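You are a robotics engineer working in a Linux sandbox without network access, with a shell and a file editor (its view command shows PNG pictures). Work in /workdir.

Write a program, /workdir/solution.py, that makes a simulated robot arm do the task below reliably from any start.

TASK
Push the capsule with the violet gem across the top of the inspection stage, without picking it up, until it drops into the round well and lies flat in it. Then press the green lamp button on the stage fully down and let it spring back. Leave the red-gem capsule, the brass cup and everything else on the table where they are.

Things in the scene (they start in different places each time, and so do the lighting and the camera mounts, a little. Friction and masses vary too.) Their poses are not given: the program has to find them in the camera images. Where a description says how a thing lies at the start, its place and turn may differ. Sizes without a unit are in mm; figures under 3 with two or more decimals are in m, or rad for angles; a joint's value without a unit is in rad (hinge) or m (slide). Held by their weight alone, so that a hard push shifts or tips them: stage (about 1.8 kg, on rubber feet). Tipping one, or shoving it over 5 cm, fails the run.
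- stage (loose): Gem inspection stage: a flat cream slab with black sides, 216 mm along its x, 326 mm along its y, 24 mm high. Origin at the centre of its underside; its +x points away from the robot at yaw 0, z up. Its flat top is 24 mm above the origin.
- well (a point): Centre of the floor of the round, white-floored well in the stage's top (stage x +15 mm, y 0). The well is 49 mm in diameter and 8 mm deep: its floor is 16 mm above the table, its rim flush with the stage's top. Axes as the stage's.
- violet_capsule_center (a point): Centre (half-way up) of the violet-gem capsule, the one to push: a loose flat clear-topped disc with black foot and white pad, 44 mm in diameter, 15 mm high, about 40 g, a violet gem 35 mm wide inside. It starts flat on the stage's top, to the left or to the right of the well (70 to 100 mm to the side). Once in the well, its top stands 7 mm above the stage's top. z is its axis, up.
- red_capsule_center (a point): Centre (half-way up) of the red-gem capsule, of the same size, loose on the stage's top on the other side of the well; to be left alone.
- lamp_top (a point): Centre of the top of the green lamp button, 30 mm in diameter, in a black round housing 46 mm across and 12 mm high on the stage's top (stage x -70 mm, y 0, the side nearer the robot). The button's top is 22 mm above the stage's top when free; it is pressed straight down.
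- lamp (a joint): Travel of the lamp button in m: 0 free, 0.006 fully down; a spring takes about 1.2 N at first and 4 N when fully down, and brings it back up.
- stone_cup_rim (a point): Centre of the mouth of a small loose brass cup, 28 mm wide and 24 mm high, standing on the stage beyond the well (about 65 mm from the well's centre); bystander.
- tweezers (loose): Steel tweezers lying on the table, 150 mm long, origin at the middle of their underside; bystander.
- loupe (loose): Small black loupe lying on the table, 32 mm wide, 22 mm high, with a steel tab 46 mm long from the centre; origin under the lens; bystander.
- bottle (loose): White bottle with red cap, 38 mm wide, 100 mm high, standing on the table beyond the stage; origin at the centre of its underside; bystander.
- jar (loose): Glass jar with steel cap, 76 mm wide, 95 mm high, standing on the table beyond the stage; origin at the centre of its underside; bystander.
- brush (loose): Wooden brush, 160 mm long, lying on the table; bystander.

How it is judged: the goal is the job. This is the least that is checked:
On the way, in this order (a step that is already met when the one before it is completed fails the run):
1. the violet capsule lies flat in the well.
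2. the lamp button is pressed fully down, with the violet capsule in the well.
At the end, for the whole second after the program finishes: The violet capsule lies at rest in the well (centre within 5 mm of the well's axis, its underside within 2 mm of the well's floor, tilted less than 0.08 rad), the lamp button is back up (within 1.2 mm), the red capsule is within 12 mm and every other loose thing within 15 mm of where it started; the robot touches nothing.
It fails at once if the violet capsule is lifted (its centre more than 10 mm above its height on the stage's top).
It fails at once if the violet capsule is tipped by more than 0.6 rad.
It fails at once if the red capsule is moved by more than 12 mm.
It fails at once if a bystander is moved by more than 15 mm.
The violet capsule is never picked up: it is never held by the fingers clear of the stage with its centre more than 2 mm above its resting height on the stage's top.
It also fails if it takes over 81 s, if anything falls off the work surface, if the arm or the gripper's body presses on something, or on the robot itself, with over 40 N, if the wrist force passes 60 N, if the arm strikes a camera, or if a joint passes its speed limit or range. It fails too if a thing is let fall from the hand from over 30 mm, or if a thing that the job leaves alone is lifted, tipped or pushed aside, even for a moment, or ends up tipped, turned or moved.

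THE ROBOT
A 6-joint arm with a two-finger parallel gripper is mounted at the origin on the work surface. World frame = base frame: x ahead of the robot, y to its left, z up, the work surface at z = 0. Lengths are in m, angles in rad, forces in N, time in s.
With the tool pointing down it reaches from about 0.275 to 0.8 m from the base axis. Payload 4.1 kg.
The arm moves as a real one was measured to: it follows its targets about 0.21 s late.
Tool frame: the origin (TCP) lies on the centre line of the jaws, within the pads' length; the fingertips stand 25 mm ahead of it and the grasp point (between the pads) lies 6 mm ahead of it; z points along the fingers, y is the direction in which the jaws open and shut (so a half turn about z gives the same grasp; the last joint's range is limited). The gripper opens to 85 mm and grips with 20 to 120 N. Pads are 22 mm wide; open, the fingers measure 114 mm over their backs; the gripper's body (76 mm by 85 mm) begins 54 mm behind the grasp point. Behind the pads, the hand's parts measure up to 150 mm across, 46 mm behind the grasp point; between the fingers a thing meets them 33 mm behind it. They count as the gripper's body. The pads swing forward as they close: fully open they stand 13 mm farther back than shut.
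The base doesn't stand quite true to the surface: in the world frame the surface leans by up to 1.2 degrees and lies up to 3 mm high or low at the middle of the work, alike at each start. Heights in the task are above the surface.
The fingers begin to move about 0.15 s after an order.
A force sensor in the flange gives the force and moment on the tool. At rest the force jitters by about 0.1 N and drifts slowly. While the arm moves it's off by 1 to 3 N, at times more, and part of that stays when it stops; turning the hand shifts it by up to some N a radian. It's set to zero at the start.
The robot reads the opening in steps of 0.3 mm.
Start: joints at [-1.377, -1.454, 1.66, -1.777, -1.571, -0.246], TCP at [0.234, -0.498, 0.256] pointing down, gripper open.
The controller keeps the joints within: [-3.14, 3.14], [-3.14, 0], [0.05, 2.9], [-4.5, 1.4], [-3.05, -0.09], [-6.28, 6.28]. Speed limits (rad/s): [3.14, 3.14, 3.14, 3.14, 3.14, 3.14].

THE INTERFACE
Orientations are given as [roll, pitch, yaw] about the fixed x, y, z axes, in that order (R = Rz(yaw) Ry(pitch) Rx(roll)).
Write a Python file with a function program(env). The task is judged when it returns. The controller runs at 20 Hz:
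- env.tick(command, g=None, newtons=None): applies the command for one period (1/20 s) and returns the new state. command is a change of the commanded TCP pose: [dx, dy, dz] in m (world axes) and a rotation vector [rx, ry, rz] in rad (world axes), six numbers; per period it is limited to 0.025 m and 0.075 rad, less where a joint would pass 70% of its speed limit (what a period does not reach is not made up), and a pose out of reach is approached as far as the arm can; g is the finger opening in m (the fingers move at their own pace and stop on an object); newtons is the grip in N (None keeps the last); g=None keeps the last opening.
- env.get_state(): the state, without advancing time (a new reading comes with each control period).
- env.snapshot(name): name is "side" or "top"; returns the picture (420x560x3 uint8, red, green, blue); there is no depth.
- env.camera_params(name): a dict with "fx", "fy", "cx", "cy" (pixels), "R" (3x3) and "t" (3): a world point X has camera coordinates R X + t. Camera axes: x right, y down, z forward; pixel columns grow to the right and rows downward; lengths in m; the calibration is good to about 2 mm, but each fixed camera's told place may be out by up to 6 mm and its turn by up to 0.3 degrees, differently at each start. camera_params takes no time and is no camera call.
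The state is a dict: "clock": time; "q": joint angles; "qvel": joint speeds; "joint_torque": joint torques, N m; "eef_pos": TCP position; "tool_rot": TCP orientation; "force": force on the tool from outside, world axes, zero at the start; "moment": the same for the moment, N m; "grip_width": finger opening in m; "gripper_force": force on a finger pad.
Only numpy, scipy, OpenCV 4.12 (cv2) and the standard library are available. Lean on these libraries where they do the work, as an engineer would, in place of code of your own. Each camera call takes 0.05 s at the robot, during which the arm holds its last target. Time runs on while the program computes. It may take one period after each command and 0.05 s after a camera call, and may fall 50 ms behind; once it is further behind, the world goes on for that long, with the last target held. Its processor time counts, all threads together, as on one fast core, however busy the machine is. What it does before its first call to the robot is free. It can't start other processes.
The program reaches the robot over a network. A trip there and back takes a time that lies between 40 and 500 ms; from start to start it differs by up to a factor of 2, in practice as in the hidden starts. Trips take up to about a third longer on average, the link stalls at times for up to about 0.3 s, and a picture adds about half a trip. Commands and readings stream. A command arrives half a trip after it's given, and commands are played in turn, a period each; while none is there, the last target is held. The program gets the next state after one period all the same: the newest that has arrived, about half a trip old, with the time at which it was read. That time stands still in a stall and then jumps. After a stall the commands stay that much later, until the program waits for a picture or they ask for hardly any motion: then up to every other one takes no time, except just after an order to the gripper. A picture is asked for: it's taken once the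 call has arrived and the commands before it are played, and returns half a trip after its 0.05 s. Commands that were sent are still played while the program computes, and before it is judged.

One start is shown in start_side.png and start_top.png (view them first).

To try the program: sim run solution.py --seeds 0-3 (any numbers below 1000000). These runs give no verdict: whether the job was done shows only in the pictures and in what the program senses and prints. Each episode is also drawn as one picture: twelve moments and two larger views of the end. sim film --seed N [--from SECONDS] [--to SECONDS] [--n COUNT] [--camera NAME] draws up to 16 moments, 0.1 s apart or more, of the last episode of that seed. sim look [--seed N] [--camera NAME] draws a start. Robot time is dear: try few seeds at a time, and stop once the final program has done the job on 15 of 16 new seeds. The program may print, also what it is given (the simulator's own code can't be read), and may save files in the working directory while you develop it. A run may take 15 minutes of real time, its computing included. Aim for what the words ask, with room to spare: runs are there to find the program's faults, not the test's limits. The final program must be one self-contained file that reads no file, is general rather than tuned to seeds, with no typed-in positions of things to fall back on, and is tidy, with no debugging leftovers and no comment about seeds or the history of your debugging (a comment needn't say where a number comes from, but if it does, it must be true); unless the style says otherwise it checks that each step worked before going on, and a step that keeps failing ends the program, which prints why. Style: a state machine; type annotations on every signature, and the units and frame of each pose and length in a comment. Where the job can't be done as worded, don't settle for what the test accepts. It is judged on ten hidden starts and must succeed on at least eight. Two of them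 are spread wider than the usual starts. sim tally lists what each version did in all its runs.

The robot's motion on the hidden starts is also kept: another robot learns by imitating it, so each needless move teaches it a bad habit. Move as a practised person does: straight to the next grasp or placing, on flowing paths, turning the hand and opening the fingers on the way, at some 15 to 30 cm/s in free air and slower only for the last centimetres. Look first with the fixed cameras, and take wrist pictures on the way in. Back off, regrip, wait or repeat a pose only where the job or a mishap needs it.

View /workdir/start_side.png

View /workdir/start_top.png

```bash
cd /workdir; ls -la; sim --help; sim run --help; sim look --help; sim film --help; python3 -V; nproc
```

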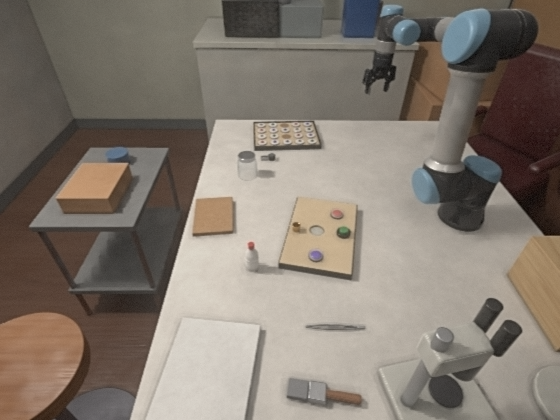

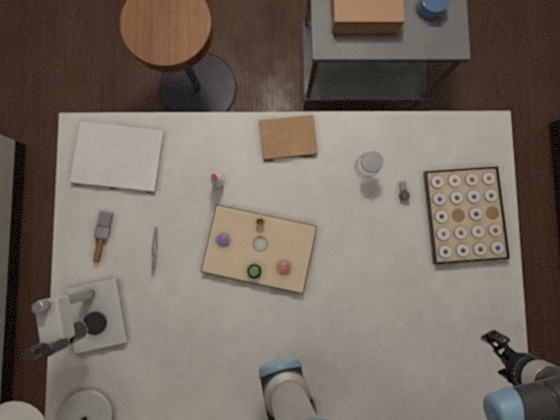

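```text
total 632
drwxr-xr-x  3 agent agent   4096 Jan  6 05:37 .
drwxr-xr-x 23 root  root    4096 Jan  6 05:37 ..
drwxr-xr-x  2 agent agent   4096 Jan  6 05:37 pics
-rw-r--r--  1 agent agent 302112 Jan  1  1970 start_side.png
-rw-r--r--  1 agent agent 328759 Jan  1  1970 start_top.png
usage: sim [-h] {run,look,film,tally} ...

positional arguments:
  {run,look,film,tally}

options:
  -h, --help            show this help message and exit
usage: sim run [-h] [--seeds SEEDS] [--film] program

positional arguments:
  program

options:
  -h, --help     show this help message and exit
  --seeds SEEDS
  --film
usage: sim look [-h] [--seed SEED] [--camera CAMERA]

options:
  -h, --help       show this help message and exit
  --seed SEED
  --camera CAMERA
usage: sim film [-h] [--seed SEED] [--from START] [--to STOP] [--n N]
                [--camera CAMERA]

options:
  -h, --help       show this help message and exit
  --seed SEED
  --from START
  --to STOP
  --n N
  --camera CAMERA
Python 3.13.15
4
```

```bash
cd /workdir; mkdir -p data; cat > grab.py <<'E'
import numpy as np, time, pickle, os
def program(env):
    s=env.get_state()
    d={'state':s}
    for n in('top','side'):
        d[n]=[env.snapshot(n) for _ in range(2)]; d[n+'_p']=env.camera_params(n)
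        print(n,env.get_state()['clock'])
    k=len(os.listdir('data'))
    pickle.dump(d,open(f'data/s{k}_{os.getpid()}.pkl','wb'))
    print(k,s,d['top_p'],d['side_p'])
E
sim run grab.py --seeds 0-1; ls data pics; sim look --seed 2; sim tally
```

```text
seed 0: ran (3.03 s)
  peaks (forces smoothed over 0.04 s; joint_speed as a share of its limit): {'wrist_N': 0.03, 'joint_speed': 0.0}
  printed:
    top 0.7167
    side 1.6
    1 {'clock': 0.0, 'q': array([-1.377108, -1.4535  ,  1.660008, -1.777296, -1.5708  , -0.246108]), 'qvel': array([ 0.00032293, -0.00023863, -0.00083252, -0.00035047, -0.00093202,
           -0.00013554]), 'joint_torque': array([ 2.10426905e-01, -2.75165080e+01, -2.27157581e+01, -2.58225481e+00,
            1.27360289e-02,  2.19051253e-02]), 'eef_pos': array([ 0.23416314, -0.49763952,  0.25630186]), 'tool_rot': array([ 3.14159112e+00,  8.97079868e-06, -1.13100000e+00]), 'force': array([0., 0., 0.]), 'moment': array([-7.23188077e-05, -1.01754873e-03,  6.15525808e-04]), 'gripper_force': 0.0, 'grip_width': 0.085466} {'fx': 374.981428632972, 'fy': 374.981428632972, 'cx': 282.2218219905364, 'cy': 208.08475946069774, 'R': array([[-0.00736539, -0.99996275, -0.00449889],
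           [-0.99752405,  0.00766195, -0.06990751],
           [ 0.06993937,  0.00397285, -0.99754333]]), 't': array([0.02412451, 0.61332896, 1.15571909])} {'fx': 352.82216393112043, 'fy': 352.82216393112043, 'cx': 286.0118229289212, 'cy': 209.39669713266153, 'R': array([[-0.99829634,  0.05042582,  0.02935395],
           [ 0.00994683,  0.64280526, -0.76596505],
           [-0.05749329, -0.76436813, -0.64221171]]), 't': array([0.60828335, 0.02336228, 1.22949552])}
seed 1: ran (3.27 s)
  peaks (forces smoothed over 0.04 s; joint_speed as a share of its limit): {'wrist_N': 0.03, 'joint_speed': 0.0}
  printed:
    top 0.8417
    side 1.825
    0 {'clock': 0.0, 'q': array([-1.377096, -1.4535  ,  1.659996, -1.777308, -1.5708  , -0.246096]), 'qvel': array([-2.28197410e-04,  1.49875077e-04, -7.14974786e-04, -5.19425031e-05,
            6.01587800e-04,  5.59852727e-04]), 'joint_torque': array([  0.22229772, -27.58829074, -22.68866479,  -2.57412533,
             0.07322705,   0.05098537]), 'eef_pos': array([ 0.23417045, -0.49764351,  0.25630886]), 'tool_rot': array([ 3.14158527e+00, -1.43061213e-05, -1.13100000e+00]), 'force': array([0., 0., 0.]), 'moment': array([0.01179397, 0.00786219, 0.0044441 ]), 'gripper_force': 0.0, 'grip_width': 0.085466} {'fx': 374.981428632972, 'fy': 374.981428632972, 'cx': 282.2218219905364, 'cy': 208.08475946069774, 'R': array([[-0.02019168, -0.99975553, -0.00900965],
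           [-0.99661842,  0.0208446 , -0.07948103],
           [ 0.0796494 ,  0.00737432, -0.99679566]]), 't': array([0.04660129, 0.60840045, 1.17219347])} {'fx': 352.82216393112043, 'fy': 352.82216393112043, 'cx': 286.0118229289212, 'cy': 209.39669713266153, 'R': array([[-0.99659857,  0.08232276, -0.00377582],
           [ 0.05619909,  0.64540627, -0.76176926],
           [-0.06027401, -0.75939036, -0.64783743]]), 't': array([ 0.60340768, -0.01173395,  1.25156976])}
2 run
data:
s0_865.pkl
s1_864.pkl

pics:
picture: /workdir/pics/look_1.png
version 1, grab.py: 2 runs, on seeds 0-1; peak wrist force 0 N, highest fall 0 mm, largest shift of a thing to be left alone 0 mm
The program as it stands hasn't run.
```

View /workdir/pics/look_1.png

```bash
cd /workdir; cat > v.py <<'E'
import pickle,glob,cv2,numpy as np
rows=[]
for f in sorted(glob.glob('data/*.pkl')):
    d=pickle.load(open(f,'rb'));r=[]
    for n in('top','side'):
        p=d[n+'_p'];X=p['R']@np.array([.55,0.05,.024])+p['t'];u=int(p['fx']*X[0]/X[2]+p['cx']);v=int(p['fy']*X[1]/X[2]+p['cy'])
        print(-p['R'].T@p['t'], np.std(d[n][0].astype(float)-d[n][1]))
        r.append(cv2.resize(d[n][0][v-65:v+65,u-85:u+85],None,fx=5,fy=5,interpolation=cv2.INTER_CUBIC))
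    rows.append(np.hstack(r))
cv2.imwrite('v.png',np.vstack(rows)[...,::-1])
E
python3 v.py
```

View /workdir/v.png

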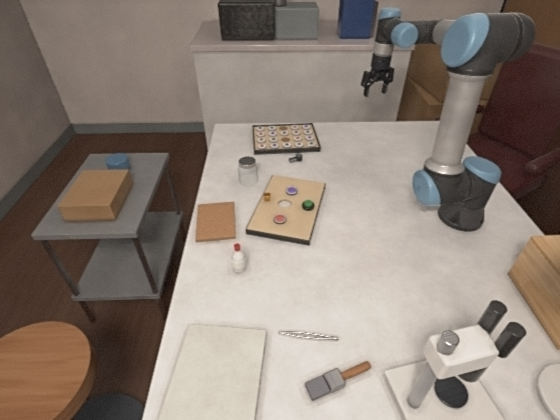

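```text
[0.51391954 0.0252639  1.21721353] 4.225273216704679
[0.6774518  0.90832899 0.80415353] 2.559453487180044
[0.53115781 0.01483281 1.1958647 ] 4.418786713366108
[0.67770241 0.8940966  0.7896356 ] 2.638186710739989
```

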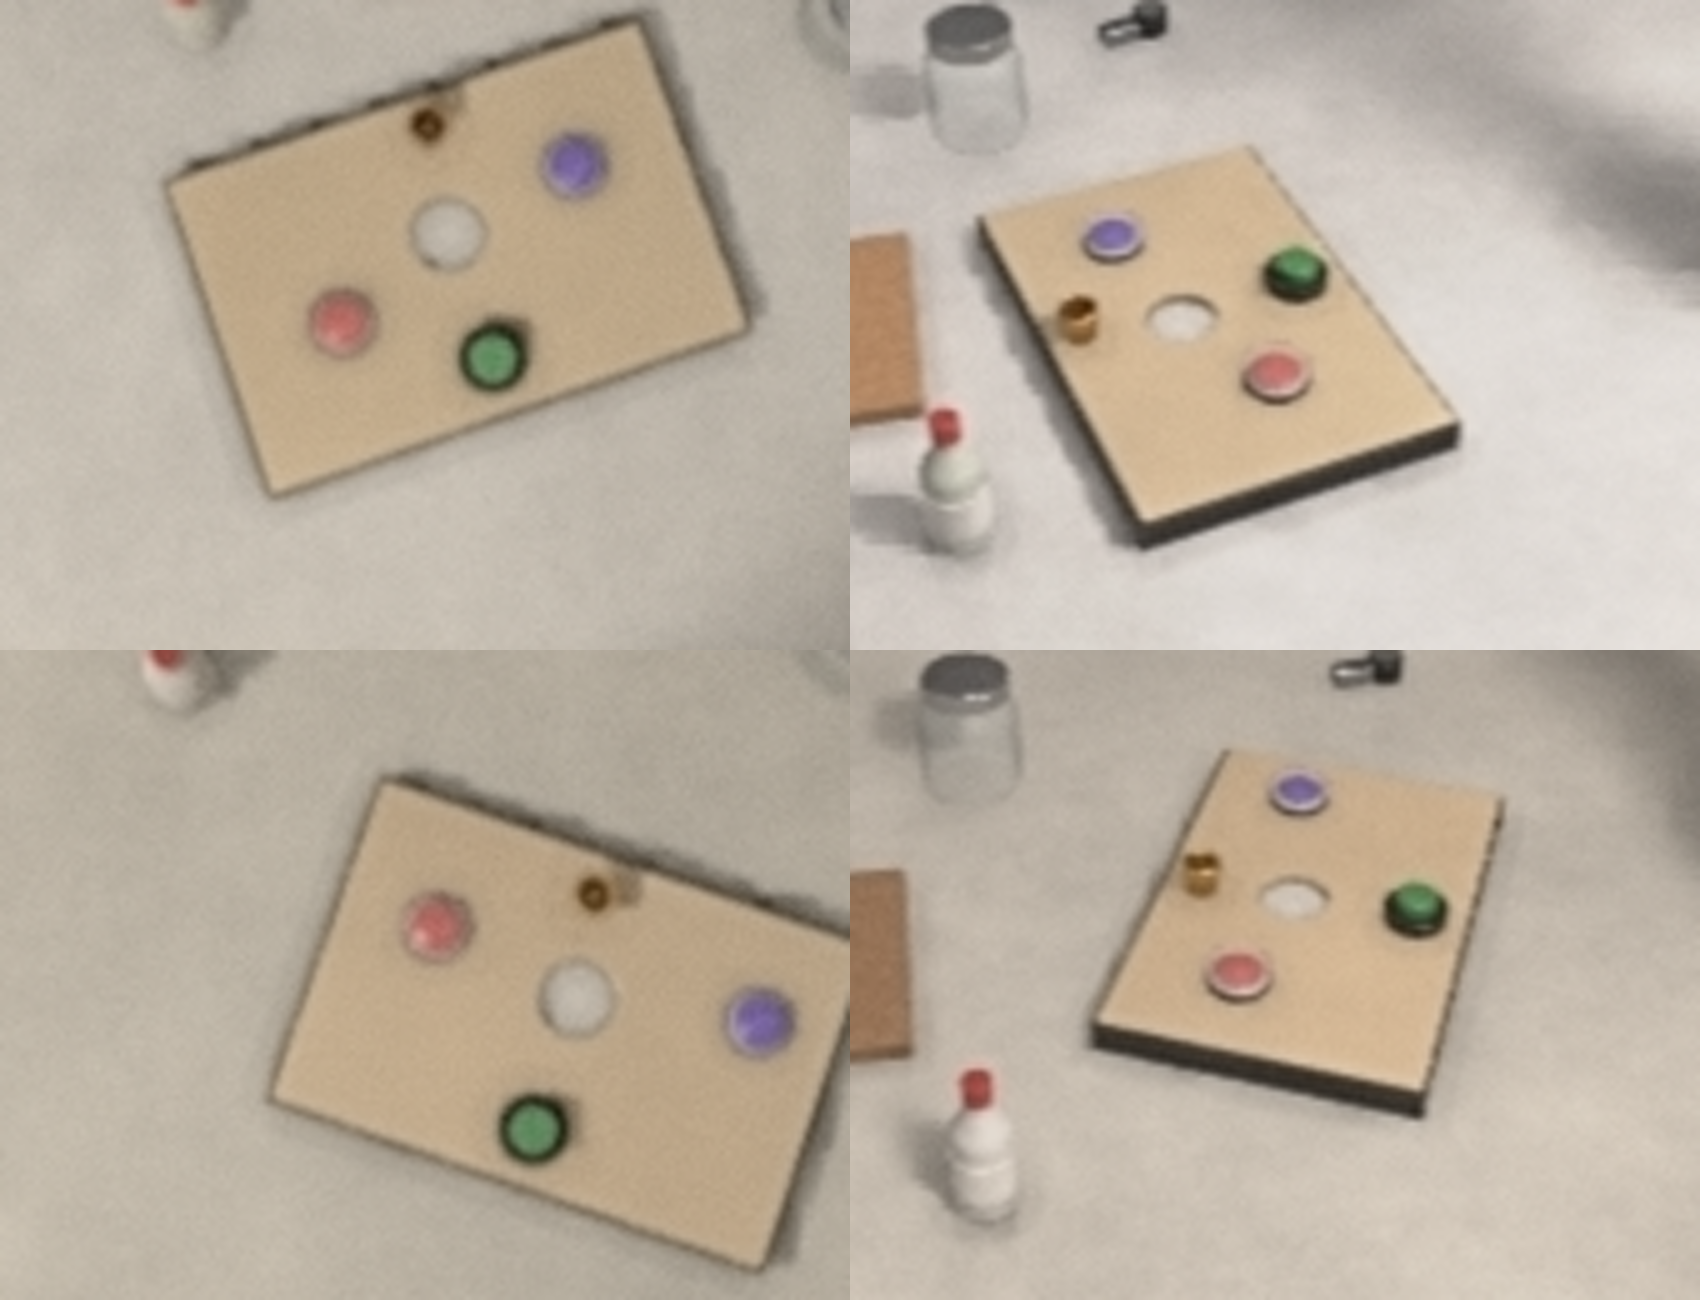

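```bash
cd /workdir; mkdir -p looks; for s in $(seq 2 25); do for c in top side; do p=$(sim look --seed $s --camera $c | awk '{print $2}'); mv $p looks/${c}_$s.png; done; done; python3 -c "
import cv2,numpy as np
im=[cv2.imread(f'looks/top_{s}.png') for s in range(2,26)];print(im[0].shape)
im=[i[100:340,130:450] for i in im]
cv2.imwrite('v.png',np.vstack([np.hstack(im[i:i+6]) for i in range(0,24,6)]))"
```

View /workdir/v.png

```text
(420, 560, 3)
```

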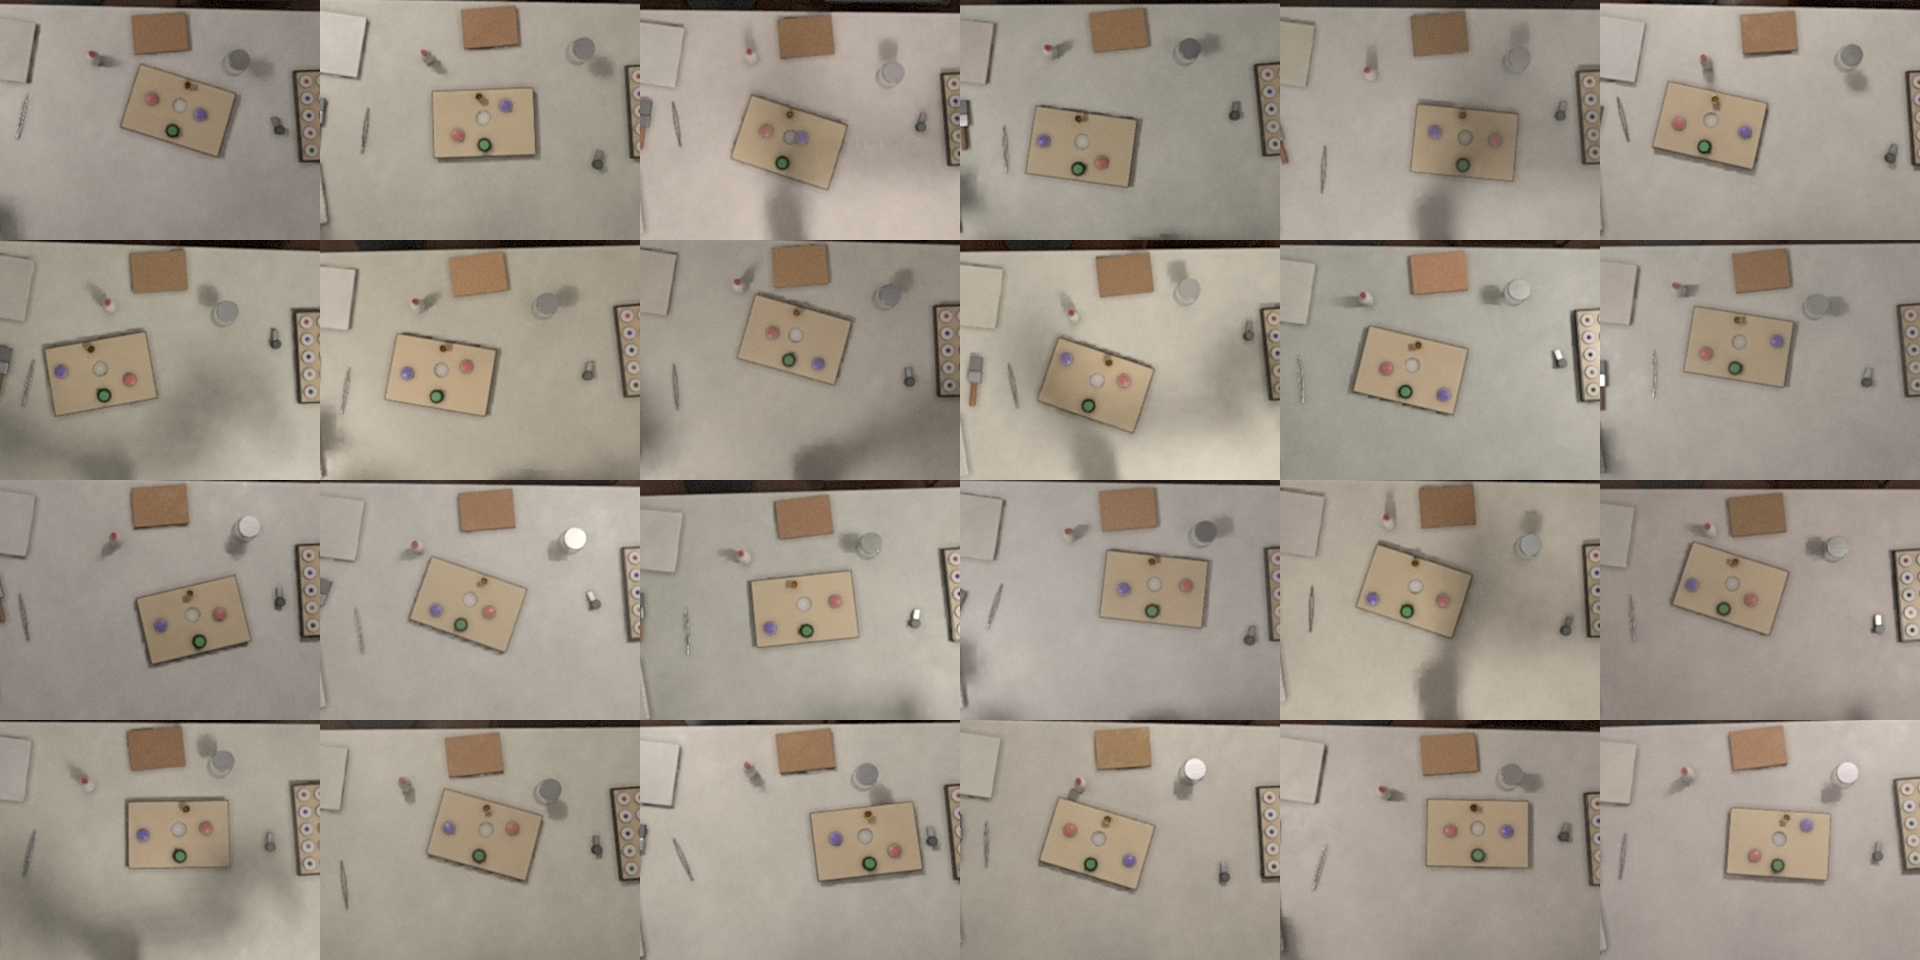

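```bash
cd /workdir; time for s in $(seq 26 109); do for c in top side; do p=$(sim look --seed $s --camera $c | awk '{print $2}'); mv $p looks/${c}_$s.png; done; done; python3 -c "
import cv2,numpy as np
im=[cv2.imread(f'looks/top_{s}.png') for s in range(26,110)]
im=[i[140:310,170:380] for i in im]
cv2.imwrite('v.png',np.vstack([np.hstack(im[i:i+10]+[im[0]*0]*(10-len(im[i:i+10]))) for i in range(0,84,10)]))
a=cv2.imread('looks/top_4.png')[180:300,210:350];b=cv2.imread('looks/side_4.png')[170:290,240:380]
cv2.imwrite('v2.png',cv2.resize(np.hstack([a,b]),None,fx=6,fy=6,interpolation=cv2.INTER_CUBIC))"
```

View /workdir/v.png

View /workdir/v2.png

```text

real	4m12.150s
user	0m5.491s
sys	0m1.336s
```

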